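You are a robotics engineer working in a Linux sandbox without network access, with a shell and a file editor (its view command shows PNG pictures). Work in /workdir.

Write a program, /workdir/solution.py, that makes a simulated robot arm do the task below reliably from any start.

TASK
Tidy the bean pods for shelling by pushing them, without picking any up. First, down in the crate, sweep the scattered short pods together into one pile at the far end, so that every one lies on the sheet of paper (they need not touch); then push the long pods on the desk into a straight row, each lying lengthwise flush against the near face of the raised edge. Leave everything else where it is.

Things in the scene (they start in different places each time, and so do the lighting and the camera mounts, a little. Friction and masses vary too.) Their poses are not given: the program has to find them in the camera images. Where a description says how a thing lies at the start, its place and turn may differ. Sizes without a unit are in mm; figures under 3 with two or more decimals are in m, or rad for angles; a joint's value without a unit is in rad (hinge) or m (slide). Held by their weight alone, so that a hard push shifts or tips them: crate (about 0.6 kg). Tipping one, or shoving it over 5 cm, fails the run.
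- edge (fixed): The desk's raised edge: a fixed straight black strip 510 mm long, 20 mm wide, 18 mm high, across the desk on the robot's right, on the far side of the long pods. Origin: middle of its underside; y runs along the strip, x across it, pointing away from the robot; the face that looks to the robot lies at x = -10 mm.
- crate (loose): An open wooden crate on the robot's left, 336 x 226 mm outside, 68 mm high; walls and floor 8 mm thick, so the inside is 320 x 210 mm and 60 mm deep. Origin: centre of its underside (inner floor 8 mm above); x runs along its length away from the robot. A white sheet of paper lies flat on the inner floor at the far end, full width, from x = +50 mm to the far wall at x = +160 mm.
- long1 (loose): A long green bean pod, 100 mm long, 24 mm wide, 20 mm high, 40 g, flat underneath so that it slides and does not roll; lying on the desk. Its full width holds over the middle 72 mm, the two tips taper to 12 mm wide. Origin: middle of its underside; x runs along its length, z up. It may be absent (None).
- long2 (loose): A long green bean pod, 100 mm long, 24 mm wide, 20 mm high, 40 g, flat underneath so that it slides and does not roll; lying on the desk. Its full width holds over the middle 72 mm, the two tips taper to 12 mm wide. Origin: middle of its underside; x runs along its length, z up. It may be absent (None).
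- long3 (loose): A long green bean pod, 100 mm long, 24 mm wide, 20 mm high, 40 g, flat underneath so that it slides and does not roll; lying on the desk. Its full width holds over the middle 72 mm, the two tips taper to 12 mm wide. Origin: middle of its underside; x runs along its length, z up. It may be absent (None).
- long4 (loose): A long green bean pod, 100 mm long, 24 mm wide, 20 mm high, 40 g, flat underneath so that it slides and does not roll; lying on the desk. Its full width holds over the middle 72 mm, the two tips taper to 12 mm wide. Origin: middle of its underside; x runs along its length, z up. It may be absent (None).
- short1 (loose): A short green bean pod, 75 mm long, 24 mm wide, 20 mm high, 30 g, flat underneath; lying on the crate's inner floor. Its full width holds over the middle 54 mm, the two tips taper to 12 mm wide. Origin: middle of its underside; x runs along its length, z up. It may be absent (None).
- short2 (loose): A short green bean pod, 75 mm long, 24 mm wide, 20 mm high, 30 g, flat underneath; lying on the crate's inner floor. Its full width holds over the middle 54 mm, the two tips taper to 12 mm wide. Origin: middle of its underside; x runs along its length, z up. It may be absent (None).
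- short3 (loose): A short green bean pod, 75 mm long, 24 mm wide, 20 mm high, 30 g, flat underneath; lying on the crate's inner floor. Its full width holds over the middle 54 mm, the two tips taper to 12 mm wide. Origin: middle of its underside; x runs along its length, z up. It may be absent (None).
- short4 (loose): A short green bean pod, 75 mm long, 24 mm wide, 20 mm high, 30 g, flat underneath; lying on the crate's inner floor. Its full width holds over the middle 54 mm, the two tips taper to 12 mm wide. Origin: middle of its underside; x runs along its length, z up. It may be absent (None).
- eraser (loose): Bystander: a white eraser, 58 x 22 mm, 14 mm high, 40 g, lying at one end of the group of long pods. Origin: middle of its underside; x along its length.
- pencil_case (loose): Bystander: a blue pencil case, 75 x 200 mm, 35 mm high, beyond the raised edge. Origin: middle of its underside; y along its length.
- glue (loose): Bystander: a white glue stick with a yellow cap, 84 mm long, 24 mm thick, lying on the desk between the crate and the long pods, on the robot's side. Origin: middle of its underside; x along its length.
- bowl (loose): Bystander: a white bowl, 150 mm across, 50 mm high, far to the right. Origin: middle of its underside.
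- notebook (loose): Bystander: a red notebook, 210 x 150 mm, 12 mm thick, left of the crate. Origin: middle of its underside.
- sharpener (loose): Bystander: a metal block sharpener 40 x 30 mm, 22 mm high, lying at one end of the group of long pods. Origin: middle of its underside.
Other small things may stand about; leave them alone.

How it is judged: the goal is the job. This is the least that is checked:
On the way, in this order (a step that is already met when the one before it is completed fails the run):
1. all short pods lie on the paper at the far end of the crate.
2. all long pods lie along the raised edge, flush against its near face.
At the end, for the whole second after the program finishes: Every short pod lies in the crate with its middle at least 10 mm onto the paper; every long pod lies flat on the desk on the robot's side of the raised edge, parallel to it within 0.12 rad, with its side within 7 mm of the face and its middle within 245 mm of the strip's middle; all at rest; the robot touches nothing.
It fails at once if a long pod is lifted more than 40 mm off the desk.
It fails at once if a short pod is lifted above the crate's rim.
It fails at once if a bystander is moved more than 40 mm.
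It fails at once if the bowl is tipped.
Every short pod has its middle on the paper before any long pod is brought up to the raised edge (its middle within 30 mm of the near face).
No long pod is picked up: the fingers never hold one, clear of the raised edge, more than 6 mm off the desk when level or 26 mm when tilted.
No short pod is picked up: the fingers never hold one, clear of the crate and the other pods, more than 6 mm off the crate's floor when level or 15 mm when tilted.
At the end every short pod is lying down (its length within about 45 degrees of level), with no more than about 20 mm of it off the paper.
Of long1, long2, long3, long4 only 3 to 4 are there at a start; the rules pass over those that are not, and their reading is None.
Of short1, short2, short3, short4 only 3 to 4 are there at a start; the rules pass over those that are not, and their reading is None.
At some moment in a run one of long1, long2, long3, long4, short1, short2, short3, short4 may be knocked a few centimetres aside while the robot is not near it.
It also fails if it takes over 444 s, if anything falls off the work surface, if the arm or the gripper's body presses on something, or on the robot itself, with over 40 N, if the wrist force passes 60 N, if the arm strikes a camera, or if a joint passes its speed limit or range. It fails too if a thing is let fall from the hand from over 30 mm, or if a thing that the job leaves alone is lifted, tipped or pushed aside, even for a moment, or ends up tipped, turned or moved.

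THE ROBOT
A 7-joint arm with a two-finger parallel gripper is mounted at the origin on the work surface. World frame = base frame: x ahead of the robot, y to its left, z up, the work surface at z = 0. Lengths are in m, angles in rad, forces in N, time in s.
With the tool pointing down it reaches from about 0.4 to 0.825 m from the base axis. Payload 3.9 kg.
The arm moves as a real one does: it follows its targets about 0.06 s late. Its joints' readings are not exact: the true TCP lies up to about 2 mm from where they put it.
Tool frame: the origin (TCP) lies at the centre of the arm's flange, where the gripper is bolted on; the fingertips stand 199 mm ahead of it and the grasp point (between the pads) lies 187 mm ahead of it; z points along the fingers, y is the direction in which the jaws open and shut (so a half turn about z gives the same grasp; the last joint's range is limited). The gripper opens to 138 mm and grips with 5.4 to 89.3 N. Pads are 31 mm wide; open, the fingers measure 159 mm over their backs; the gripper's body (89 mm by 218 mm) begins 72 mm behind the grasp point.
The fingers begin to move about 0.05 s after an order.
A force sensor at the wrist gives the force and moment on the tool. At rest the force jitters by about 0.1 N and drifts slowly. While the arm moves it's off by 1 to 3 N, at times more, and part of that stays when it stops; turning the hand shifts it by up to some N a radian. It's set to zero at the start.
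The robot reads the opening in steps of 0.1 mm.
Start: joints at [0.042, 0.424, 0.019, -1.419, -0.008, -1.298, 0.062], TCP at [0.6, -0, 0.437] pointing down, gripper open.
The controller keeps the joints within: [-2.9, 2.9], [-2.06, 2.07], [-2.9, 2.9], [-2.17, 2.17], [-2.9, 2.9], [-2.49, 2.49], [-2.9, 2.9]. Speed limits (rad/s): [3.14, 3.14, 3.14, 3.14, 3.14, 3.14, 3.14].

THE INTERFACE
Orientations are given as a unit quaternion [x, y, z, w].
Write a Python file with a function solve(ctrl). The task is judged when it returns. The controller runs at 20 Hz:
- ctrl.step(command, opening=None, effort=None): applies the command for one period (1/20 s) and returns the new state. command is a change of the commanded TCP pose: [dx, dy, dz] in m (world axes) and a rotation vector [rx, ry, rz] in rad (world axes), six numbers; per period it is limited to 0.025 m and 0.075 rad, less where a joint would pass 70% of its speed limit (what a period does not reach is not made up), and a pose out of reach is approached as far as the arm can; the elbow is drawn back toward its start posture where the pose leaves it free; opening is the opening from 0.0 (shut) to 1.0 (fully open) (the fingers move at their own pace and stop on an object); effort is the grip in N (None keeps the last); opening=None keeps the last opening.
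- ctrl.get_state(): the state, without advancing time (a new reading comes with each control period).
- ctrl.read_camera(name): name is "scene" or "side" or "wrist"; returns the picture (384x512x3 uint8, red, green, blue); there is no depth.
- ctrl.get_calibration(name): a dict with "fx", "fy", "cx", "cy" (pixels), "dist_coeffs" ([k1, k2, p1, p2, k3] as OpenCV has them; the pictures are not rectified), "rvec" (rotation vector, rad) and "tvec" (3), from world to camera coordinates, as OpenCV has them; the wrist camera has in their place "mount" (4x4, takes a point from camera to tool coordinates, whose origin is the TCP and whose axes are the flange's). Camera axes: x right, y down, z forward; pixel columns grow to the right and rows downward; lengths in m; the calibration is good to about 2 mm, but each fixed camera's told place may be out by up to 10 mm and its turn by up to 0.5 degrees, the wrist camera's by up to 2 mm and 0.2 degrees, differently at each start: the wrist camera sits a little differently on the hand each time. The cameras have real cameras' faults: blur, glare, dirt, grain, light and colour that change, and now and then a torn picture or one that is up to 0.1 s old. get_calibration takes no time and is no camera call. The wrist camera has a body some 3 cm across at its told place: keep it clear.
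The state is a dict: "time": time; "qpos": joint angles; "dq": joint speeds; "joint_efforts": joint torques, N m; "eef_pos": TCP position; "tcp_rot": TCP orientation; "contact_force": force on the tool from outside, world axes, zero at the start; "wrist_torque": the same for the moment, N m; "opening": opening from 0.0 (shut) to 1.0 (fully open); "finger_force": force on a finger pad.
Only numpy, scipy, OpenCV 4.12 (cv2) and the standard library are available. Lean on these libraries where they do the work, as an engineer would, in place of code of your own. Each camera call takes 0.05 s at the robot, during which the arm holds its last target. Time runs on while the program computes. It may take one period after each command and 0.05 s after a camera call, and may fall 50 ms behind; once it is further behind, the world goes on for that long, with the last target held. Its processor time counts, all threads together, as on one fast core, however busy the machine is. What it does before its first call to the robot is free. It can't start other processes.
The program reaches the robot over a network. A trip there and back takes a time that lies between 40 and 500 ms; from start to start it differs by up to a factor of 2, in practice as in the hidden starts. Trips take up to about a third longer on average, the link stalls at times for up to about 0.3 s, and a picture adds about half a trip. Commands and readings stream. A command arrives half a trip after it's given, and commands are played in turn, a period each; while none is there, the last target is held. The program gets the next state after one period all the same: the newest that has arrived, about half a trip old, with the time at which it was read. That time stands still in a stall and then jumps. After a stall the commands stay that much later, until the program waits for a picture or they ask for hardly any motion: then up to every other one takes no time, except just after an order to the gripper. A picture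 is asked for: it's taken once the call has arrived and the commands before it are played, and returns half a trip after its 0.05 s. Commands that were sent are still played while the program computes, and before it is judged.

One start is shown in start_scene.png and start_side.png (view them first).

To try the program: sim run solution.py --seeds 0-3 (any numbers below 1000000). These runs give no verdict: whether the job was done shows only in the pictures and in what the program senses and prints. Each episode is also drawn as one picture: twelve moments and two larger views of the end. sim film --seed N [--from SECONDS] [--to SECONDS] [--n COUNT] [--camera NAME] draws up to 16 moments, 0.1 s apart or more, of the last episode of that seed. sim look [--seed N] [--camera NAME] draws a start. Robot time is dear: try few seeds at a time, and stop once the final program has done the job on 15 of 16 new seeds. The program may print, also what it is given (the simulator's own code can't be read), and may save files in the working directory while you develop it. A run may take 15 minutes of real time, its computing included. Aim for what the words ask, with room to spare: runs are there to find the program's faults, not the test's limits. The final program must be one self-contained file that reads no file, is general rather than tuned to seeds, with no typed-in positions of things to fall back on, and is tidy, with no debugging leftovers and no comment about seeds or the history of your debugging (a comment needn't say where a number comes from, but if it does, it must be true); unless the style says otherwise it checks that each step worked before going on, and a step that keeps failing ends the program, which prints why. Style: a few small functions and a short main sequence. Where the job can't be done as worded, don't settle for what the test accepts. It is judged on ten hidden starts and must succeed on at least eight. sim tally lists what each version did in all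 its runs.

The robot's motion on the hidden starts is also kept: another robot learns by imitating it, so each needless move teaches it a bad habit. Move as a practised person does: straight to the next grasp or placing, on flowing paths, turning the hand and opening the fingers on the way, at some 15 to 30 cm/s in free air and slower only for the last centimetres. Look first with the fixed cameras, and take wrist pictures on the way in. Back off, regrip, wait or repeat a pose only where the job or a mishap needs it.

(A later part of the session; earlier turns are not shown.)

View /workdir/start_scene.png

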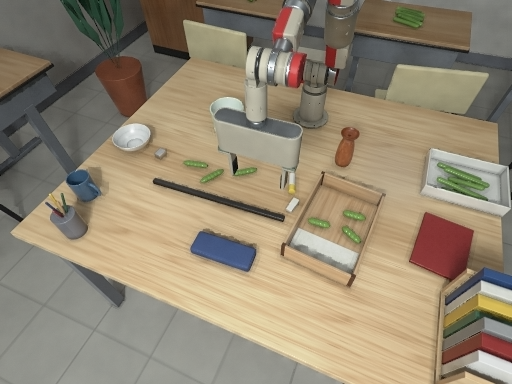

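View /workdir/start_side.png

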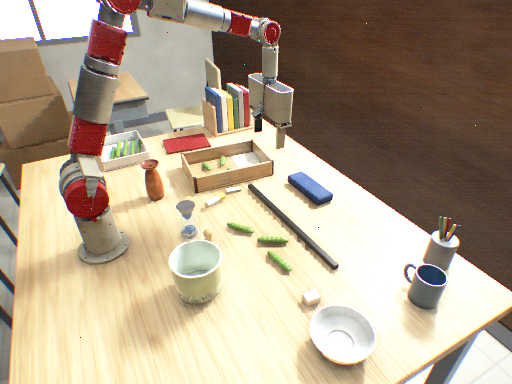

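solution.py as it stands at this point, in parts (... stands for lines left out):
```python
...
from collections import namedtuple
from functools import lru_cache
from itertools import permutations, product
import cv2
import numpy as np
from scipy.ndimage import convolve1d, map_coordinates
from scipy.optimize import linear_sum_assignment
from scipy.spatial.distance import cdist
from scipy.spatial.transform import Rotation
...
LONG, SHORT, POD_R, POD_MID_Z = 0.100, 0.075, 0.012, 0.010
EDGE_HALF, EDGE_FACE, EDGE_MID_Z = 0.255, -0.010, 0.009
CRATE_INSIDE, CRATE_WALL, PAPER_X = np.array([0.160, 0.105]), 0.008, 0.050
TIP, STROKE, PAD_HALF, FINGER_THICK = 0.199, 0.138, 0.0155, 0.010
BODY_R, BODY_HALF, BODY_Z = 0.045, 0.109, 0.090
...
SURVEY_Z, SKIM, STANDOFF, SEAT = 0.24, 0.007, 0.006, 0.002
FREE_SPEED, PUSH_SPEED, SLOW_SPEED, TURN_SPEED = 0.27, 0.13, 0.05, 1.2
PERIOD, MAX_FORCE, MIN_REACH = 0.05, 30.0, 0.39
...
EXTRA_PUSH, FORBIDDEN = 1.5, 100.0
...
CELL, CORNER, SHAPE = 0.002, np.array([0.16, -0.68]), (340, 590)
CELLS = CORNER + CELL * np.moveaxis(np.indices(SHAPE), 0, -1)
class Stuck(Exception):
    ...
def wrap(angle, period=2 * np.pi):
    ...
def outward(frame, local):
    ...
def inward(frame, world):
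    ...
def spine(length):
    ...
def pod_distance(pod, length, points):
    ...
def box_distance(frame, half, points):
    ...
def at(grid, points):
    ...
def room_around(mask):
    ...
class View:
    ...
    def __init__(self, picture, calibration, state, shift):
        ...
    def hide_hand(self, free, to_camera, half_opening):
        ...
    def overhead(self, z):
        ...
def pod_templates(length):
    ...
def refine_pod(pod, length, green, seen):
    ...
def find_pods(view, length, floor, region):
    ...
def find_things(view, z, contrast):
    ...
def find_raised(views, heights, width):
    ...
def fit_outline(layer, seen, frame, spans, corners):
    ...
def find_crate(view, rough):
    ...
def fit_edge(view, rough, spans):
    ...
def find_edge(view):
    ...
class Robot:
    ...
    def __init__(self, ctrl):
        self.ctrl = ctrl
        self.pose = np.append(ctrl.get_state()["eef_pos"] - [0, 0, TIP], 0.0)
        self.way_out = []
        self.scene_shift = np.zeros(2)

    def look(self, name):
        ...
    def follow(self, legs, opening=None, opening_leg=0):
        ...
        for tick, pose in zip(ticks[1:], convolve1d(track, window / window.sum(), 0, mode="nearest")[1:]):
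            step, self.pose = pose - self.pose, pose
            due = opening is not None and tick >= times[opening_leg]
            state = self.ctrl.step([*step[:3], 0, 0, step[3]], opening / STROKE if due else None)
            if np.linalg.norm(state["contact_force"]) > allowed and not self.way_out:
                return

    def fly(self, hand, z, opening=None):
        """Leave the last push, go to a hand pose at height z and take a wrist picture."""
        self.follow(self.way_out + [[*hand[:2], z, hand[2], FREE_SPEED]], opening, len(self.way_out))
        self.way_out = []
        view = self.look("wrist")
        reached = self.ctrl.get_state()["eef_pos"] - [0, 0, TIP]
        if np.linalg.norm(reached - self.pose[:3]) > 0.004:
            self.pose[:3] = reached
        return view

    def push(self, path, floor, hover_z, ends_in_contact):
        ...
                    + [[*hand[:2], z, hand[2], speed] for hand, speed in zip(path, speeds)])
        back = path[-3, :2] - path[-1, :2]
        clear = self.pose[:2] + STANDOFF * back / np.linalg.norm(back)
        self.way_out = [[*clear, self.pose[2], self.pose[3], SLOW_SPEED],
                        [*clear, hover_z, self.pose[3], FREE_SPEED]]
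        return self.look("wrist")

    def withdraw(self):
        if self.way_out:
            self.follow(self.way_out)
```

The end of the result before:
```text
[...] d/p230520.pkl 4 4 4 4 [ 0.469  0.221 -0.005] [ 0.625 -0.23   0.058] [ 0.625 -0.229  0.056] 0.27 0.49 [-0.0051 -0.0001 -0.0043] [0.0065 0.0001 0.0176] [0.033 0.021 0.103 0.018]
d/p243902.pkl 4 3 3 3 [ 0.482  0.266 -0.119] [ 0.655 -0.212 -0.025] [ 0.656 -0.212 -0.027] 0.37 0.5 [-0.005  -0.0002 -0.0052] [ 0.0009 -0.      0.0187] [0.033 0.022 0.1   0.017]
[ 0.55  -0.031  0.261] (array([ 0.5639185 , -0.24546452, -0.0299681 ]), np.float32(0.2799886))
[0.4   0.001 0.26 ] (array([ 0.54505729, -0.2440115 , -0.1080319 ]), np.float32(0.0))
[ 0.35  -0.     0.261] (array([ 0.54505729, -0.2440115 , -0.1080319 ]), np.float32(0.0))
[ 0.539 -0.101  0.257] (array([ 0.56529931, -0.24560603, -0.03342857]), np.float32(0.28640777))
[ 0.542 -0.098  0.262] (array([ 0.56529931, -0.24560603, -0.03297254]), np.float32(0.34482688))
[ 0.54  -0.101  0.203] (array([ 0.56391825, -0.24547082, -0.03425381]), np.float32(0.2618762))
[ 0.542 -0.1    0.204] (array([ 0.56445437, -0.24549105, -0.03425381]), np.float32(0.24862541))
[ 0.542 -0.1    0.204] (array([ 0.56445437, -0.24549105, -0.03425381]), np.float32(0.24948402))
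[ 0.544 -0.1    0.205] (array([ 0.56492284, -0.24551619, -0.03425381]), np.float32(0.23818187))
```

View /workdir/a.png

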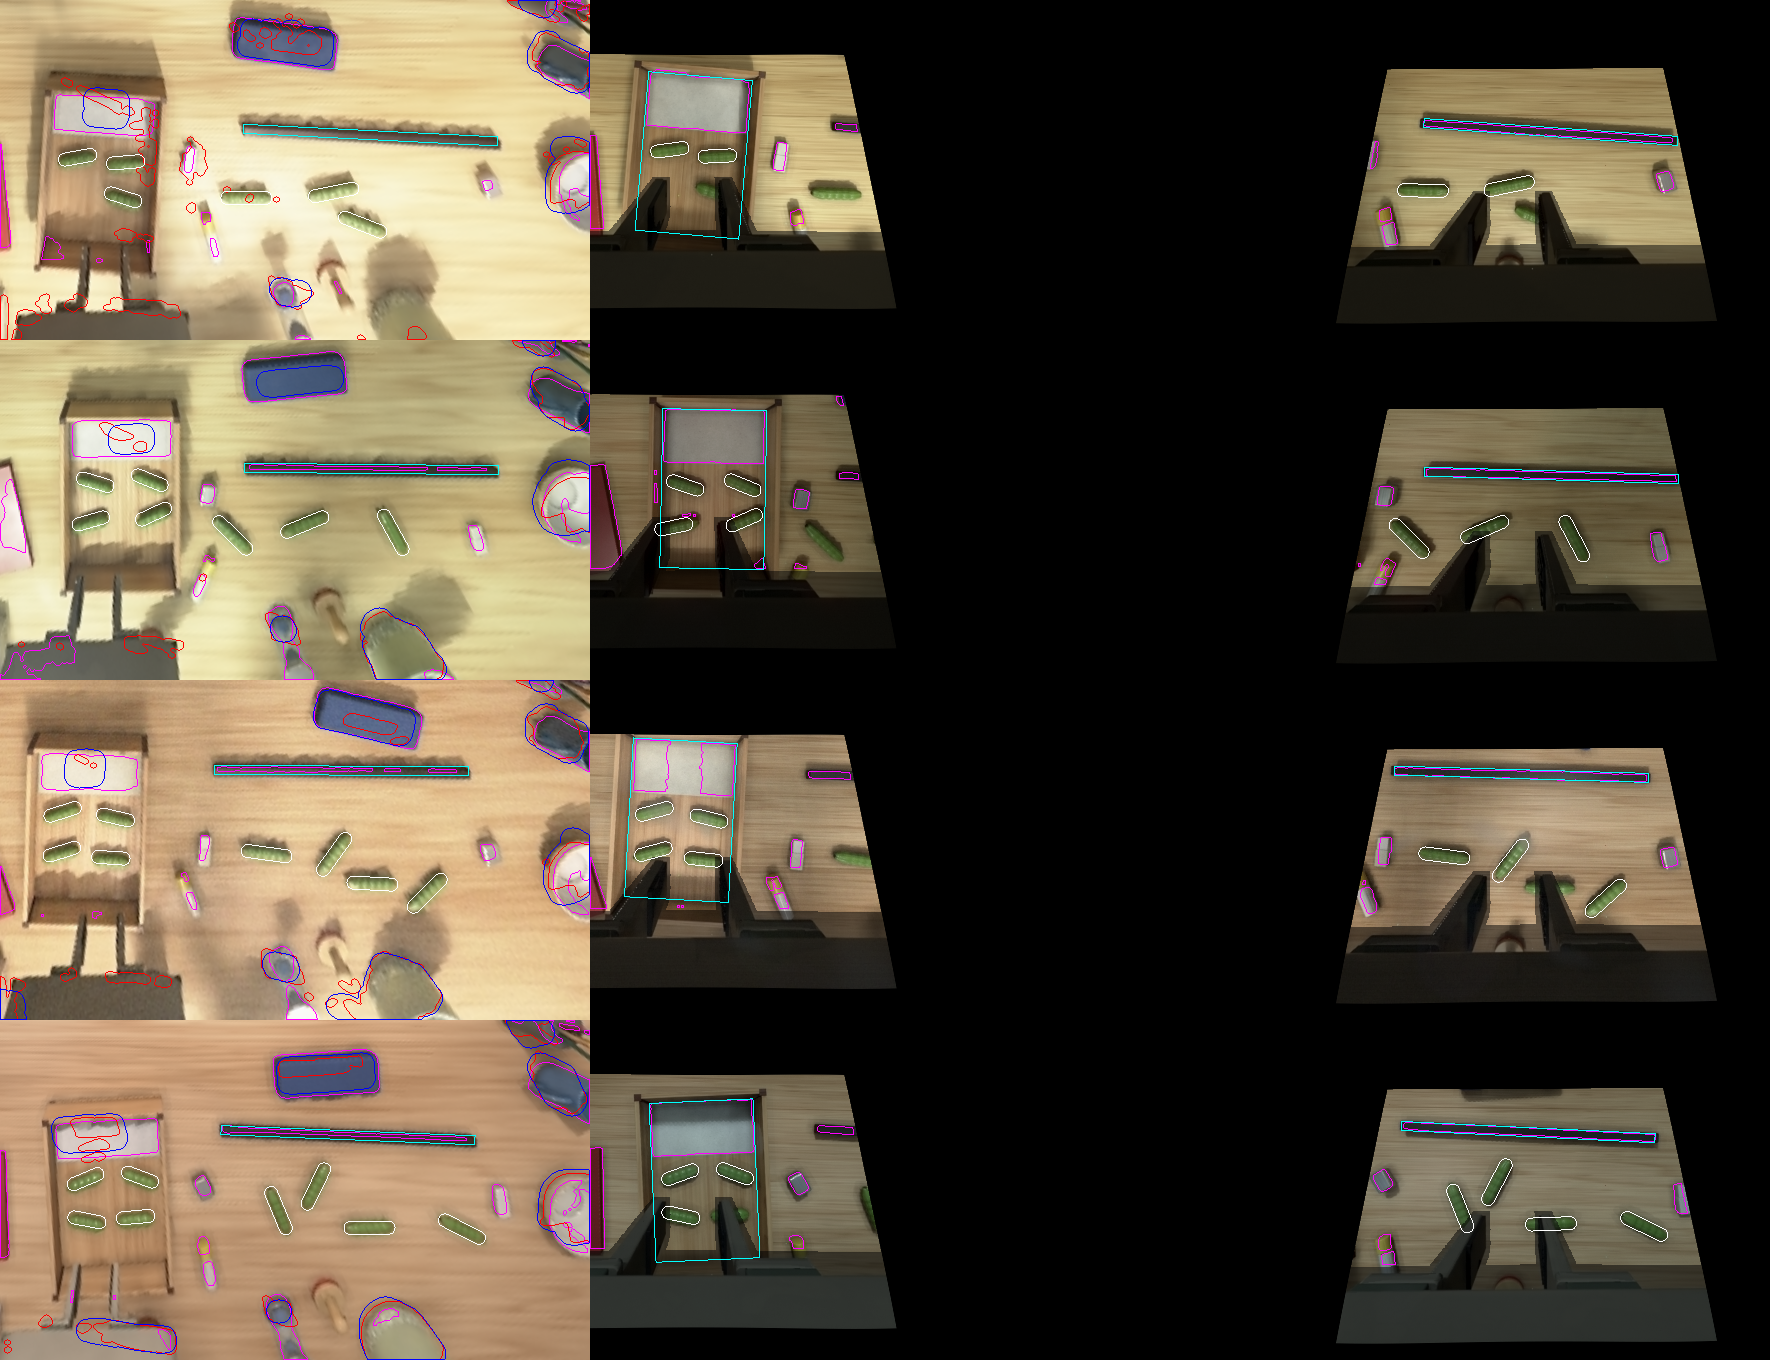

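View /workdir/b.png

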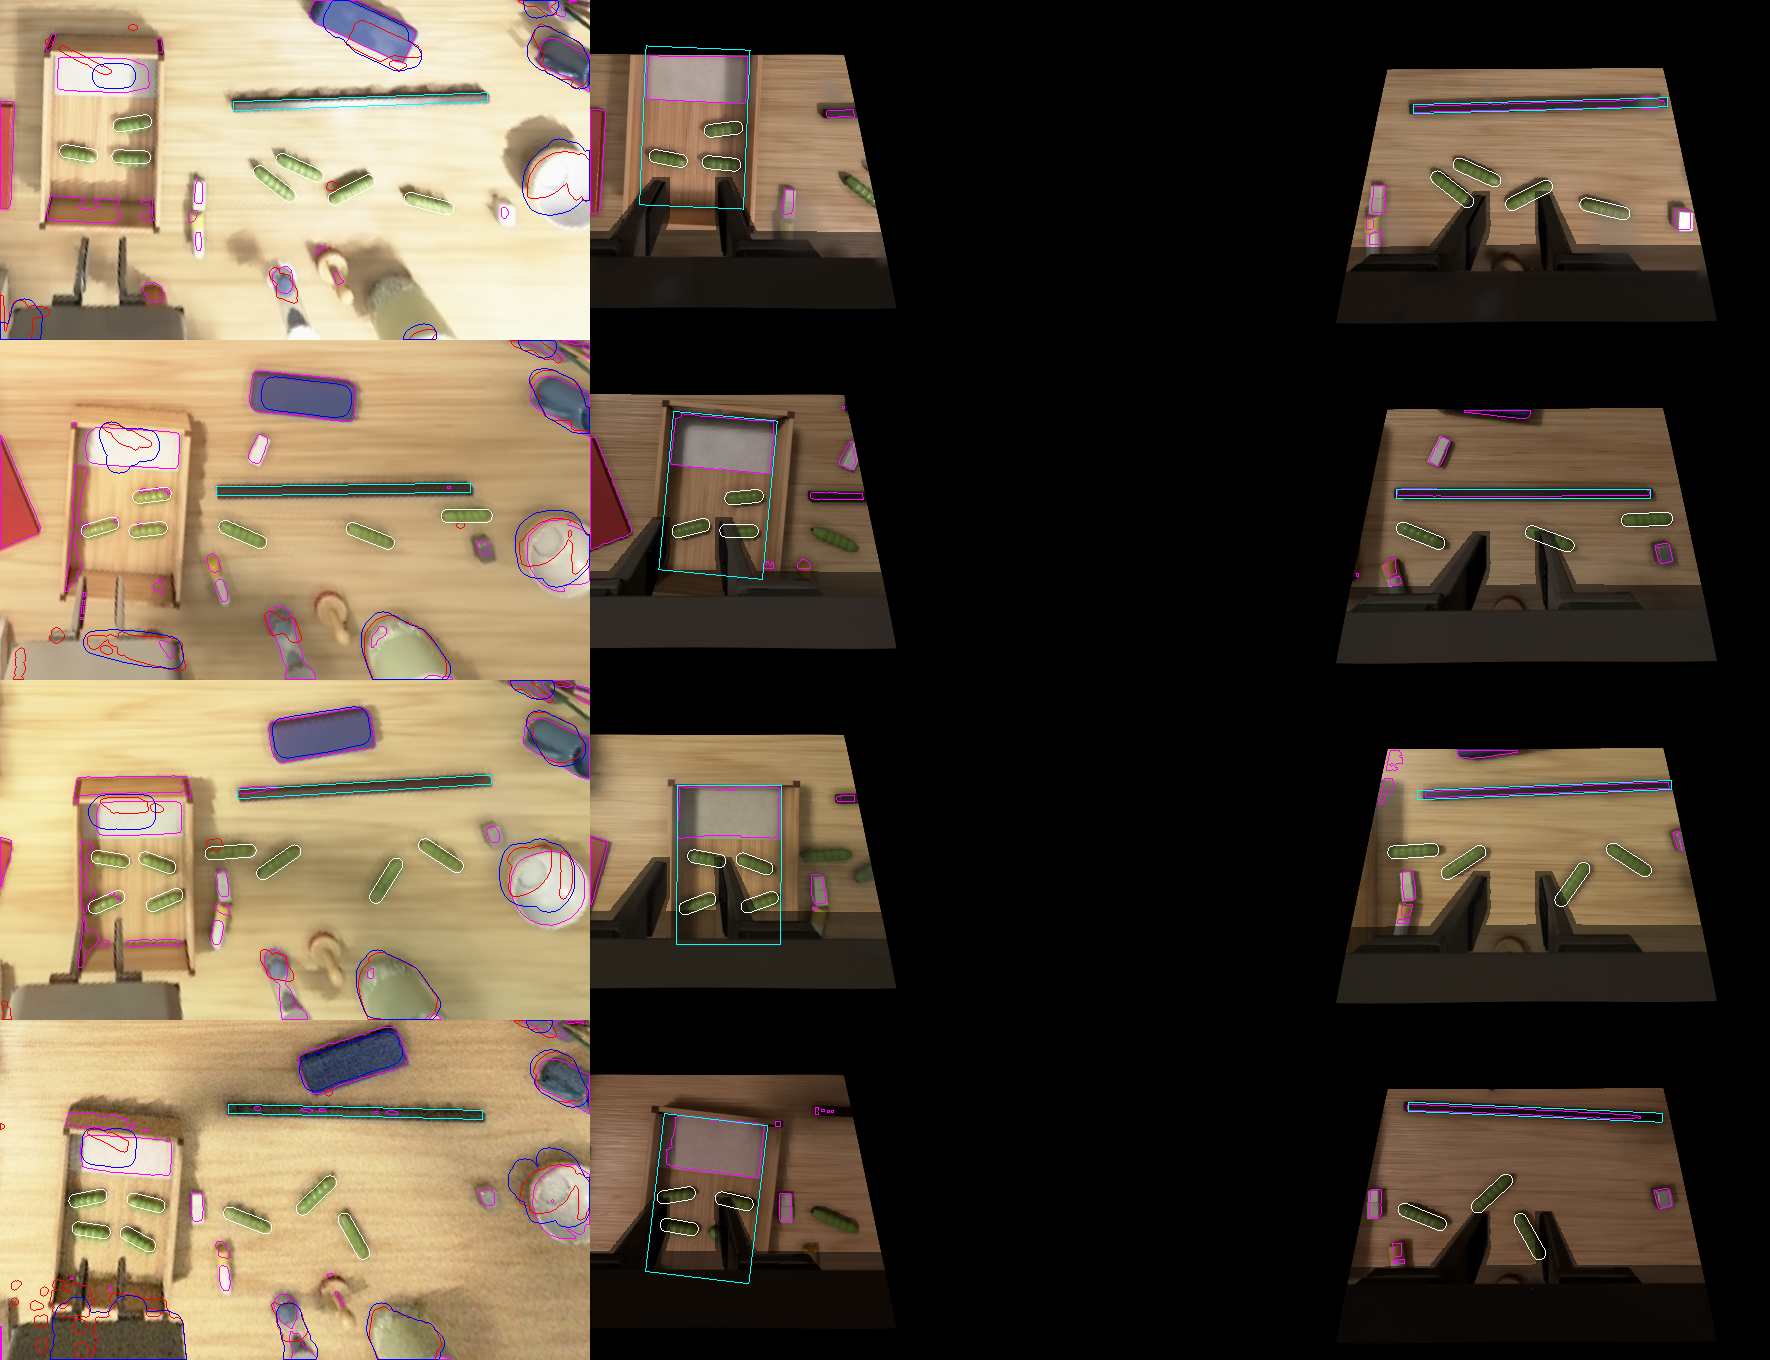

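```bash
cd /workdir; cat >> solution.py <<'E'


# ---------------------------------------------------------------- planning pushes

# How the hand meets a pod: the opening, the hand's turn from the pushing direction, the fingers'
# reach in that direction, the hand's offset to the side, the curves' radii and side slips it
# allows, and its cost.
Pusher = namedtuple("Pusher", "opening turn reach offset radii slips cost")
FINGER_BACKS = [Pusher(0.0, np.pi / 2, FINGER_THICK, offset, (0.10,), (-0.12, 0, 0.12), 0.6 + 20 * abs(offset))
                for offset in (0, 0.008, -0.008)]
SAMPLES = 20


def fork(length):
    """Both fingers side by side, spread over the straight part of a pod."""
    return Pusher(0.68 * length - 2 * FINGER_THICK, 0.0, PAD_HALF, 0.0, (0.5 * length, 0.8 * length),
                  (-0.3, -0.15, 0, 0.15, 0.3), 0.0)


def penalty(clearance, safe, weight, on_contact=FORBIDDEN):
    """Cost that rises as the clearance falls below what is safe, and jumps on contact."""
    return weight * np.maximum(1 - clearance / safe, 0) ** 2 + on_contact * (clearance < 0)


def curves(start, goals, pusher):
    """Arc, straight, arc, straight paths from a pose (x, y, heading) to heading 0 at a goal x.

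    Returns the paths and their costs.
    """
    x, y, heading = start
    middles = np.append(np.arange(-5, 6) * 0.22, heading)
    grid = np.meshgrid(*zip(*[(g,) for g in ()]), goals, pusher.radii, pusher.slips, middles, (0.003, 0.06))
    goal, radius, slip, middle, tail = (a.ravel() for a in grid)
    first, second = middle - heading, -middle
    advance = radius * (np.sign(first) * (np.sin(middle + slip) - np.sin(heading + slip))
                        + np.sign(second) * (np.sin(slip) - np.sin(middle + slip)))
    run = (goal - x - advance - tail * np.cos(slip)) / np.cos(middle + slip)
    total = radius * (abs(first) + abs(second)) + run + tail
    keep = (run >= 0) & (total < 0.34)
    radius, slip, first, second, run, total = (a[keep, None] for a in (radius, slip, first, second, run, total))
    s = np.linspace(0, 1, 2 * SAMPLES - 1) * total
    headings = (heading + np.sign(first) * np.minimum(s / radius, abs(first))
                + np.sign(second) * np.clip((s - run) / radius - abs(first), 0, abs(second)))
    steps = np.exp(1j * (headings[:, 1::2] + slip)) * total / (SAMPLES - 1)
    places = x + 1j * y + np.cumsum(np.pad(steps, ((0, 0), (1, 0))), 1)
    turn = abs(first) + abs(second)
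    cost = total + 0.008 * turn / radius + 0.3 * (slip / pusher.slips[-1]) ** 2
    return np.stack([places.real, places.imag, headings[:, ::2]], -1), cost[:, 0]


def join(tables):
    return {key: np.concatenate([table[key] for table in tables]) for key in tables[0]}


def pick(table, rows):
    return {key: column[rows] for key, column in table.items()}


class Station:
    """A place where pods are pushed: its frame, its pods and the room there is around them.

    Candidate pushes are kept as tables, with a row for each.
    """

    def update(self, view):
        """Correct the pods' poses from a wrist picture. False if one has gone from its place."""
        found = find_pods(view, self.length, self.floor, self.region())
        seen = view.overhead(self.floor + POD_MID_Z)[3]
        distance = cdist(self.pods[:, :2], found[:, :2])
        pairs = [(i, j) for i, j in zip(*linear_sum_assignment(np.minimum(distance, 0.1))) if distance[i, j] < 0.1]
        unmatched = np.delete(self.pods, [i for i, _ in pairs], 0)
        gone = at(seen, outward(unmatched[:, None], spine(self.length))).all(1)
        self.pods = np.vstack([found, unmatched[~gone]])
        return not gone.any()

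    def finished(self):
        return all(self.in_place(pod) for pod in self.pods)

    def rate(self, paths, cost, pusher, lengthwise, others):
        """Table of the pushes that take a pod along paths of (x, y, heading)."""
        depth = self.length / 2 if lengthwise else POD_R
        pod = paths + [0, 0, 0 if lengthwise else np.pi / 2]
        lead_in = outward(paths[:, :1], [-STANDOFF, 0, 0])
        hand = outward(np.concatenate([lead_in, paths], 1), [-depth - pusher.reach, pusher.offset, pusher.turn])
        hand[..., 2] -= np.pi * np.round(hand[:, [0, -1], 2].mean(1, keepdims=True) / np.pi)
        across = (pusher.opening + FINGER_THICK) / 2
        fingers = outward(hand[:, :, None], list(product((-0.0105, 0, 0.0105), (-across, across))))
        body = outward(hand[:, ::4, None], spine(2 * (BODY_HALF - BODY_R + POD_R))[:, ::-1])
        discs = outward(pod[:, :, None], spine(self.length))
        finger_r = 0.006

        pod_room = at(self.room, discs).min(2) - POD_R
        relief = np.maximum(self.safe - pod_room[:, 0], 0)
        cost = (cost + pusher.cost
                + penalty(pod_room.min(1) + relief, self.safe, 6)
                + penalty(at(self.room, fingers).min((1, 2)) - finger_r, self.safe, 6)
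                + penalty(at(self.headroom, body).min((1, 2)) - BODY_R, 0.015, 0, 3)
                + penalty(np.linalg.norm(hand[..., :2], axis=2).min(1) - MIN_REACH + 0.06, 0.06, 3))
        landing, brush = np.zeros((2, len(paths), len(others)))
        for k, other in enumerate(others):
            finger_room = pod_distance(other, self.length, fingers).min(2) - finger_r
            pod_room = pod_distance(other, self.length, discs).min(2) - POD_R
            landing[:, k] = penalty(finger_room[:, 0], 0.009, 6)
            brush[:, k] = np.minimum(pod_room.min(1) + np.maximum(0.008 - pod_room[:, 0], 0), finger_room.min(1))
        table = dict(hand=hand, end=pod[:, -1], opening=np.full(len(paths), pusher.opening), cost=cost,
                     landing=landing, brush=brush)
        return self.appraise(table, inward(self.frame, discs), inward(self.frame, fingers), others)

    def direct_pushes(self, pod, others):
        """Table of the single pushes that put a pod in its place."""
        x, y, angle = inward(self.frame, pod)
        tables = []
        for pusher, side in product((fork(self.length), FINGER_BACKS[0]), (-np.pi / 2, np.pi / 2)):
            if abs(wrap(angle + side)) < 1.85:
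                paths, cost = curves((x, y, wrap(angle + side)), self.goals, pusher)
                tables.append(self.rate(outward(self.frame, paths), cost, pusher, False, others))
        table = join(tables)
        table["final"] = np.ones(len(table["cost"]), bool)
        return pick(table, table["cost"] < FORBIDDEN)

    def straight_pushes(self, pod, others):
        """Table of the pushes that shift a pod along or across itself."""
        tables = []
        for quarter in range(4):
            lengthwise = quarter % 2 == 0
            runs = np.array((0.015, 0.03, 0.045, 0.06, 0.08, 0.10) if lengthwise else (0.02, 0.045, 0.07))
            lines = runs[:, None, None] * np.linspace((0, 0, 0), (1, 0, 0), SAMPLES)
            paths = outward(pod + [0, 0, quarter * np.pi / 2], lines)
            for pusher in FINGER_BACKS + ([] if lengthwise else [fork(self.length)]):
                table = self.rate(paths, EXTRA_PUSH + 5 * runs, pusher, lengthwise, others)
                table["cost"] -= FINGER_BACKS[0].cost * lengthwise
                table["line"] = np.full(len(runs), quarter) + runs
                tables.append(table)
        table = join(tables)
        table["final"] = np.zeros(len(table["cost"]), bool)
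        table = pick(table, np.argsort(table["cost"] + table["landing"].sum(1)))
        table = pick(table, np.unique(table.pop("line"), return_index=True)[1])
        return pick(table, table["cost"] < FORBIDDEN)

    def routes(self, index, hand, detours):
        """Table of the ways to put a pod in place, each with its first push and its whole cost."""
        pod, others = self.pods[index], np.delete(self.pods, index, 0)
        tables = [self.direct_pushes(pod, others)]
        shifts = self.straight_pushes(pod, others) if detours else {"cost": ()}
        for row in range(len(shifts["cost"])):
            rest = self.direct_pushes(shifts["end"][row], others)
            tables.append(self.chain(pick(shifts, np.full(len(rest["cost"]), row)), rest))
            if self.in_place(shifts["end"][row]) and self.may_end_askew:
                tables.append(pick(shifts, [row]))
        table = join(tables)
        move = table["hand"][:, 0] - hand
        table["approach"] = 0.3 * (np.linalg.norm(move * [1, 1, 0.05], axis=1) > 0.015)
        table["approach"] += np.linalg.norm(move * [1, 1, 0.1], axis=1)
        return table

    @staticmethod
    def chain(first, rest):
        """Join two tables of pushes row by row into routes."""
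        table = dict(first, cost=first["cost"] + rest["cost"], clash=first["clash"] + rest["clash"])
        table["slot"] = rest["slot"]
        table["lane"] = np.maximum(first["lane"], rest["lane"])
        return table

    def next_push(self, hand):
        """The first push of the cheapest plan; two-push routes are tried if single ones are poor."""
        for detours in (False, True):
            cost, index, push = self.plan(hand, detours)
            if cost < EXTRA_PUSH + 0.6 * len(self.pods):
                break
        if push is None:
            raise Stuck(f"there is no safe way to push the {self.name}")
        return index, push


class Crate(Station):
    """The short pods, each swept to the paper together with those that lie ahead of it."""

    name, length, floor, hover_z, safe = "short pods", SHORT, CRATE_WALL, 0.08, 0.008
    goals, seat, may_end_askew = (0.075, 0.098, 0.115), 0.0, True
    headroom = np.ones(SHAPE)

    def __init__(self, scene):
        left = box_distance(np.array([0.58, 0.29, 0]), (0.25, 0.18), CELLS) < 0
        self.pods = find_pods(scene, SHORT, self.floor, left)
        if not len(self.pods):
            raise Stuck("no short pods are to be seen")
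        self.frame = np.append(self.pods[:, :2].mean(0) + [0.025, 0], 0)

    def region(self):
        return box_distance(self.frame, CRATE_INSIDE, CELLS) < 0.006

    def survey(self, robot):
        """Look down into the crate; find it and its pods."""
        view = robot.fly(outward(self.frame, [-0.04, 0, 0]), SURVEY_Z, fork(SHORT).opening)
        self.frame = find_crate(view, self.frame)
        self.room = -box_distance(self.frame, CRATE_INSIDE, CELLS)
        self.update(view)

    def in_place(self, pod):
        return inward(self.frame, outward(pod, spine(SHORT)))[:, 0].min() - POD_R > PAPER_X

    def has_strays(self, scene):
        """Whether the scene camera shows a pod off the paper."""
        return not all(self.in_place(pod + [0.006, 0, 0]) for pod in find_pods(scene, SHORT, self.floor, self.region()))

    def appraise(self, table, discs, fingers, others):
        """Pods met on the way are carried along: they must be met squarely and have room at the end."""
        ahead, path = inward(self.frame, others), discs[:, :, 2]
        carried = table["carried"] = table["brush"] < 0
        aside = abs(ahead[:, 1] - path[:, -1:, 1])
        met = abs(path[:, :, None, 0] - (ahead[:, 0] - 0.03)).argmin(1)
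        offset = np.maximum(aside, abs(ahead[:, 1] - np.take_along_axis(path[..., 1], met, 1)))
        askew = abs(np.cos(ahead[:, 2])) > 0.7
        in_lane = carried | ((aside < 0.06) & (ahead[:, 0] > path[:, -1:, 0]))
        spare = CRATE_INSIDE[0] - POD_R - discs[:, -1, :, 0].max(1) - in_lane @ np.where(askew, SHORT, 2 * POD_R)
        strays = np.array([not self.in_place(other) for other in others], bool)
        table["clash"] = table["landing"] + np.where(
            carried, np.minimum((offset / 0.022) ** 2, 4) + 2 * askew - EXTRA_PUSH * strays,
            penalty(table["brush"], 0.008, 0.5))
        table["cost"] += penalty(spare, 0.025, 4, 10) + 10 * abs(path[:, -1, 0] - 0.115) + 10 * abs(path[:, -1, 1])
        table["slot"], table["lane"] = path[:, -1, 1], np.zeros((len(path), 2))
        return table

    def plan(self, hand, detours):
        best = (FORBIDDEN / 2, None, None)
        for index in [i for i, pod in enumerate(self.pods) if not self.in_place(pod)]:
            table = self.routes(index, hand, detours)
            costs = table["cost"] + table["clash"].sum(1) + table["approach"]
            if len(costs) and costs.min() < best[0]:
                best = costs.min(), index, pick(table, costs.argmin())
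        return best


class Edge(Station):
    """The long pods, each pushed to its own stretch of the raised edge, and the bystanders about them."""

    name, length, floor, hover_z, safe = "long pods", LONG, 0.0, 0.06, 0.014
    goals, seat, may_end_askew = (EDGE_FACE - POD_R,), SEAT, False

    def __init__(self, scene, side, crate):
        self.frame = find_edge(scene)
        self.fixed = box_distance(crate.frame, CRATE_INSIDE, CELLS) < CRATE_WALL + 0.004
        self.pods = find_pods(scene, LONG, 0.0, self.region())
        if not len(self.pods):
            raise Stuck("no long pods are to be seen")
        self.fixed |= find_raised((scene, side), (0.025, 0.045), 0.05)
        self.headroom = room_around(find_raised((scene, side), (0.015, 0.05, BODY_Z), 0.03))
        self.votes = np.zeros(SHAPE)
        self.note_things(scene, 0.4)

    def region(self):
        return (box_distance(outward(self.frame, [-0.17, 0, 0]), (0.175, 0.36), CELLS) < 0) & ~self.fixed

    def note_things(self, view, weight):
        """Add a picture's votes on where the bystanders are."""
        things, seen = find_things(view, 0.014, 0.17)
        seen &= box_distance(self.frame, (0.022, EDGE_HALF + 0.012), CELLS) > 0
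        for pod in self.pods:
            under = pod_distance(pod, LONG, CELLS) < 0.006
            things &= ~under
        self.votes += weight * seen * np.where(things, 1.0, -0.9)
        self.room = room_around(self.fixed | (self.votes > 0))

    def update(self, view):
        frame, step = fit_edge(view, self.frame, (0.018, 0, 0.03))
        if step > 0.15:
            self.frame = frame
        all_there = super().update(view)
        self.note_things(view, 1.0)
        return all_there

    def survey(self, robot):
        """Look down on the long pods and the edge."""
        middle = np.append(self.pods[:, :2].min(0) + self.pods[:, :2].max(0), 0) / 2
        x = min(middle[0], self.frame[0] - 0.08)
        self.update(robot.fly([x, (middle[1] + self.frame[1]) / 2, 0], SURVEY_Z, fork(LONG).opening))

    def in_place(self, pod):
        x, y, angle = inward(self.frame, pod)
        return abs(x - self.goals[0]) < 0.004 and abs(y) < 0.228 and abs(wrap(angle - np.pi / 2, np.pi)) < 0.07

    def appraise(self, table, discs, fingers, others):
        """Other pods are to be kept clear of; note the stretch of the edge that each push needs."""
        def past_face(points, radius):
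            return np.where(abs(points[..., 1]) < EDGE_HALF + radius, points[..., 0] + radius - EDGE_FACE, -1)

        table["carried"] = np.zeros(table["brush"].shape, bool)
        table["clash"] = table["landing"] + penalty(table["brush"].clip(-0.012), 0.008, 1.5, 3)
        table["slot"] = discs[:, -1, 2, 1]
        table["cost"] += (penalty(0.007 - past_face(discs, POD_R).max((1, 2)), 0.005, 2)
                          + penalty(-past_face(fingers, 0.005).max((1, 2)), 0.004, 2))
        points = np.concatenate([discs, fingers[:, 1:]], 2)
        reach = np.where(points[..., :1] > EDGE_FACE - 3 * POD_R - 0.002, points[..., 1:] * [-1, 1] + POD_R, -1)
        table["lane"] = reach.max((1, 2))
        return table

    def shortlist(self, table, index, later, first):
        """A pod's cheapest route to each stretch of the edge, while the later pods are still about."""
        costs = (table["cost"] + table["clash"][:, [j - (j > index) for j in later]].sum(1)
                 + penalty(0.226 - abs(table["slot"]), 0.03, 3) + first * table["approach"])
        rows = np.argsort(costs)
        rows = rows[np.sort(np.unique(np.round(table["slot"][rows] / 0.01), return_index=True)[1])[:20]]
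        return rows, costs[rows], table["slot"][rows], table["lane"][rows]

    def plan(self, hand, detours):
        """Choose the order of the pods and a stretch of the edge for each."""
        count, slots = len(self.pods), inward(self.frame, self.pods)[:, 1]
        placed = [i for i in range(count) if self.in_place(self.pods[i])]
        tables = {i: self.routes(i, hand, detours) for i in range(count) if detours or i not in placed}
        shortlist = lru_cache(None)(lambda i, later, first: self.shortlist(tables[i], i, later, first))
        best = (FORBIDDEN, None, None)
        for moved in [[]] + [[i] for i in placed if detours]:
            staying = [i for i in placed if i not in moved]
            for order in permutations(set(range(count)) - set(staying)):
                total, taken = np.zeros(()), [slots[i] for i in staying]
                for k, i in enumerate(order):
                    _, costs, slot, lane = shortlist(i, frozenset(order[k + 1:]), k == 0)
                    taken = [np.expand_dims(s, -1) for s in taken]
                    total = total[..., None] + costs + sum(
                        penalty(np.maximum(-lane[:, 0] - s, s - lane[:, 1]).clip(0) - LONG / 2, 0.014, 3, 10)
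                        for s in taken)
                    taken.append(slot)
                total = total + self.travel(order)
                if total.size and total.min() < best[0]:
                    row = shortlist(order[0], frozenset(order[1:]), True)[0][np.unravel_index(total.argmin(), total.shape)[0]]
                    best = total.min(), order[0], pick(tables[order[0]], row)
        return best

    def travel(self, order):
        return np.linalg.norm(np.diff(self.pods[list(order), :2], axis=0), axis=1).sum()


# ---------------------------------------------------------------- the job

def tidy(robot, station):
    """Push a station's pods into place, looking at each before and after its push."""
    for _ in range(30):
        if station.finished():
            return
        index, push = station.next_push(robot.pose[[0, 1, 3]])
        path = push["hand"]
        if robot.way_out or not robot.is_above(path[0], station.hover_z, push["opening"]):
            view = robot.fly(path[0], station.hover_z, push["opening"])
        else:
            seat = station.seat * push["final"]
            path[-1, :2] += seat * np.array([np.cos(station.frame[2]), np.sin(station.frame[2])])
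            view = robot.push(path, station.floor, station.hover_z, seat > 0)
            station.pods[index] = push["end"]
            carried = np.delete(np.arange(len(station.pods)), index)[push["carried"]]
            station.pods[carried, :2] = push["end"][:2] + [2 * POD_R, 0]
        if not station.update(view):
            station.survey(robot)
    raise Stuck(f"the {station.name} keep missing their places")


def solve(ctrl):
    robot = Robot(ctrl)
    try:
        crate = Crate(robot.look("scene"))
        side = robot.look("side")
        rough = crate.pods.copy()
        crate.survey(robot)
        robot.scene_shift = np.median(crate.pods[cdist(rough[:, :2], crate.pods[:, :2]).argmin(1), :2] - rough[:, :2], 0)
        edge = Edge(robot.look("scene"), side, crate)
        tidy(robot, crate)
        for _ in range(5):
            edge.survey(robot)
            if crate.has_strays(robot.look("scene")):
                crate.survey(robot)
                tidy(robot, crate)
            elif edge.finished():
                print(f"Done: {len(crate.pods)} short pods on the paper, {len(edge.pods)} long pods along the edge.")
                return
            else:
                tidy(robot, edge)
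        raise Stuck("the pods do not stay in their places")
    except Stuck as reason:
        robot.withdraw()
        print(f"Stopped: {reason}.")
E
python3 - <<'E'
s=open('/workdir/solution.py').read()
s=s.replace("*zip(*[(g,) for g in ()]), ","")
s=s.replace('''    def withdraw(self):''','''    def is_above(self, hand, z, opening):
        """Whether the hand hovers so near to a pose that it can come straight down on it."""
        offset = (self.pose - [*hand[:2], z, hand[2]]) * [1, 1, 1, 0.05]
        return np.linalg.norm(offset) < 0.02 and opening == self.opening

    def withdraw(self):''')
s=s.replace("        self.way_out = []\n        self.scene","        self.opening = STROKE\n        self.way_out = []\n        self.scene")
s=s.replace('''        self.way_out = []
        view''','''        self.opening, self.way_out = opening, []
        view''').replace("def fly(self, hand, z, opening=None)","def fly(self, hand, z, opening)")
open('/workdir/solution.py','w').write(s)
E
cat > t2.py <<'E'
import sys,time,pickle,glob
from solution import *
def rnd(seed):
    r=np.random.default_rng(seed);e=Edge.__new__(Edge)
    while True:
        e.frame=np.array([r.uniform(.53,.66),r.uniform(-.25,-.18),r.uniform(-.06,.06)])
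        cy=r.uniform(.21,.32);m=box_distance(np.array([.52,cy,0]),(.172,.117),CELLS)<0
        for p,h in(((r.uniform(.42,.54),r.uniform(.07,.13),r.uniform(-.4,.4)),(.03,.013)),((r.uniform(.43,.53),r.uniform(-.52,-.45),r.uniform(-.4,.4)),(.022,.018)),((r.uniform(.34,.38),r.uniform(.05,.1),r.uniform(-.4,.4)),(.042,.013))):
            m|=box_distance(np.array(p),h,CELLS)<0
        m|=np.linalg.norm(CELLS-[.46,r.uniform(-.68,-.6)],axis=2)<.08
        e.room=room_around(m);t=(np.linalg.norm(CELLS-[.25,-.07],axis=2)<.04)|(np.linalg.norm(CELLS-[.22,-.3],axis=2)<.08);e.headroom=room_around(t)
        P=[];n=r.integers(3,5)
        for k in range(300):
            p=np.array([r.uniform(.39,.52),r.uniform(-.44,.04),np.pi/2+r.uniform(-1.2,1.2)]);d=outward(p,spine(LONG))
            if at(e.room,d).min()>.024 and inward(e.frame,d)[:,0].max()<-.04 and all(pod_distance(o,LONG,d).min()>.032 for o in P):P.append(p)
            if len(P)==n:e.pods=np.array(P);return e,m
def rndc(seed):
    r=np.random.default_rng(seed);c=Crate.__new__(Crate);c.frame=np.array([r.uniform(.47,.58),.27,r.uniform(-.1,.1)]);c.room=-box_distance(c.frame,CRATE_INSIDE,CELLS)
    P=[[x+r.uniform(-.01,.01),y+r.uniform(-.008,.008),np.pi/2+r.uniform(-.45,.45)] for x in(-.06,.015) for y in(-.05,.05)]
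    if r.random()<.5:P.pop(r.integers(4))
    c.pods=outward(c.frame,np.array(P));return c,c.room<0
def run(e,m):
    img=np.full(SHAPE+(3,),255,'u1');img[m]=120;img[box_distance(e.frame,(.01,.255),CELLS)<0]=0 if isinstance(e,Edge) else img[box_distance(e.frame,(.01,.255),CELLS)<0]
    px=lambda p:np.int32((p[...,:2]-CORNER)/CELL)[...,::-1]
    for p in e.pods:img[pod_distance(p,e.length,CELLS)<0]=(150,230,150)
    hand=np.array([.46,-.2,0]);log=[];T=0
    for k in range(9):
        if e.finished():break
        t=time.time()
        try:i,p=e.next_push(hand)
        except Stuck:log.append('STUCK');break
        T=max(T,time.time()-t)
        log.append(('F' if p['opening'] else 'B')+('' if p['final'] else 's')+'%.1f'%(p['cost']+0*p['clash'].sum()))
        cv2.polylines(img,[px(p['hand'])],False,(0,0,255) if p['final'] else (255,0,0));cv2.putText(img,str(k),tuple(px(p['hand'][0])),0,.4,(0,0,0))
        a=p['opening']/2+.005
        for s in(a,-a):cv2.line(img,*[tuple(px(outward(p['hand'][0],[x,s]))) for x in(-.012,.012)],(0,0,200),4)
        car=np.delete(np.arange(len(e.pods)),i)[p['carried']];e.pods[i]=p['end'];e.pods[car,0]=p['end'][0]+.026;e.pods[car,2]=p['end'][2];hand=p['hand'][-1]
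    for p in e.pods:img[abs(pod_distance(p,e.length,CELLS))<.001]=(0,120,0)
    return log,T,img[60:300,60:][::-1,::-1]
if __name__=='__main__':
    I=[]
    for s in range(int(sys.argv[2]),int(sys.argv[3])):
        e,m=(rnd if sys.argv[1]=='e' else rndc)(s);n=len(e.pods);log,T,img=run(e,m);print(s,n,e.finished(),log,round(T,2));I.append(img)
    I=I[:24];cv2.imwrite('a.png',np.vstack([np.hstack(I[i:i+4]) for i in range(0,len(I),4)]))
E
python3 t2.py c 0 12; python3 t2.py e 0 40
```

View /workdir/a.png

```text
0 4 True ['F0.7', 'F0.9'] 0.12
1 3 True ['F0.8', 'F0.6'] 0.05
2 3 True ['F0.8', 'F0.5'] 0.05
3 4 True ['F0.9', 'F0.8'] 0.09
4 4 True ['F0.8', 'F0.9'] 0.09
5 4 True ['F0.8', 'F0.9'] 0.12
6 4 True ['F0.7', 'F0.9'] 0.1
7 4 True ['F0.8', 'F0.9'] 0.1
8 4 True ['F0.8', 'F0.7'] 0.1
9 4 True ['F0.8', 'F0.8'] 0.1
10 4 True ['F0.8', 'F0.9'] 0.09
11 3 True ['F0.9', 'F0.6'] 0.05
0 4 True ['F0.3', 'F0.3', 'F0.5', 'F0.3'] 0.05
1 3 True ['F0.1', 'F0.4', 'F0.1'] 0.02
2 4 True ['F0.1', 'Fs2.4', 'F0.8', 'F0.2', 'B0.9'] 0.38
3 3 True ['F0.1', 'F0.2', 'Bs2.7', 'F0.1'] 0.28
4 4 True ['F0.2', 'F0.3', 'B0.9', 'F0.3'] 0.07
5 3 True ['F0.1', 'F0.2', 'F0.3'] 0.03
6 4 True ['F0.3', 'F0.2', 'F0.3', 'F0.5'] 0.05
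7 3 True ['F0.1', 'F0.3', 'F1.2'] 0.03
8 4 True ['Bs2.1', 'F0.2', 'F0.1', 'F0.3', 'F0.9'] 0.5
9 3 True ['F0.2', 'F0.3', 'F1.1'] 0.03
10 4 True ['Bs2.1', 'F0.2', 'F0.4', 'B0.9', 'B0.9'] 0.78
11 4 True ['F0.1', 'F0.3', 'F0.5', 'F1.0'] 0.03
12 3 True ['F0.3', 'F0.3', 'F0.2'] 0.02
13 3 True ['F0.3', 'F0.3', 'F0.2'] 0.03
14 4 True ['F0.8', 'B0.7', 'F0.4', 'Bs2.0', 'F0.2'] 0.76
15 4 True ['B0.9', 'Bs2.1', 'F0.1', 'F0.1', 'F0.3'] 0.85
16 3 True ['F0.8', 'F0.3', 'F0.4'] 0.03
17 4 True ['Bs2.2', 'F0.3', 'F0.5', 'F0.2', 'F0.1'] 0.97
18 4 True ['Bs2.0', 'F0.5', 'F0.1', 'B0.8', 'F0.5'] 0.64
19 4 True ['F0.6', 'B0.7', 'F0.6', 'F0.4'] 0.04
20 3 True ['F0.2', 'F0.2', 'F0.3'] 0.02
21 4 True ['F0.2', 'F0.3', 'F0.4', 'F0.3'] 0.06
22 3 True ['F0.1', 'F0.2', 'B0.8'] 0.02
23 3 True ['F0.2', 'F0.3', 'Bs2.0', 'F0.5'] 0.43
24 4 True ['F0.2', 'F0.5', 'F0.3', 'F0.5'] 0.04
25 3 True ['F0.1', 'F0.1', 'F0.2'] 0.02
26 3 True ['F0.3', 'F0.2', 'F0.6'] 0.02
27 3 True ['F0.2', 'F0.1', 'F0.2'] 0.02
28 3 True ['F0.4', 'F0.3', 'Bs2.2', 'F0.3'] 0.58
29 4 True ['F0.2', 'F0.6', 'Bs2.7', 'F0.4', 'F0.3'] 0.49
30 3 True ['F0.2', 'F0.3', 'F0.3'] 0.01
31 3 True ['F0.3', 'F0.2', 'B1.4'] 0.03
32 3 True ['F0.6', 'F0.2', 'F0.6'] 0.02
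33 3 True ['F0.3', 'F0.3', 'F0.3'] 0.02
34 4 True ['F0.0', 'F0.1', 'F0.2', 'F0.3'] 0.02
35 4 True ['F0.9', 'Bs2.1', 'Bs5.7', 'F3.7', 'F0.5', 'F1.8'] 0.66
36 3 True ['F0.2', 'F0.5', 'F1.7'] 0.35
37 4 True ['B1.1', 'B0.9', 'F0.4', 'F0.2'] 0.06
38 3 True ['F0.1', 'F0.2', 'F0.2'] 0.03
39 3 True ['F0.3', 'F1.7', 'F0.4'] 0.02
```

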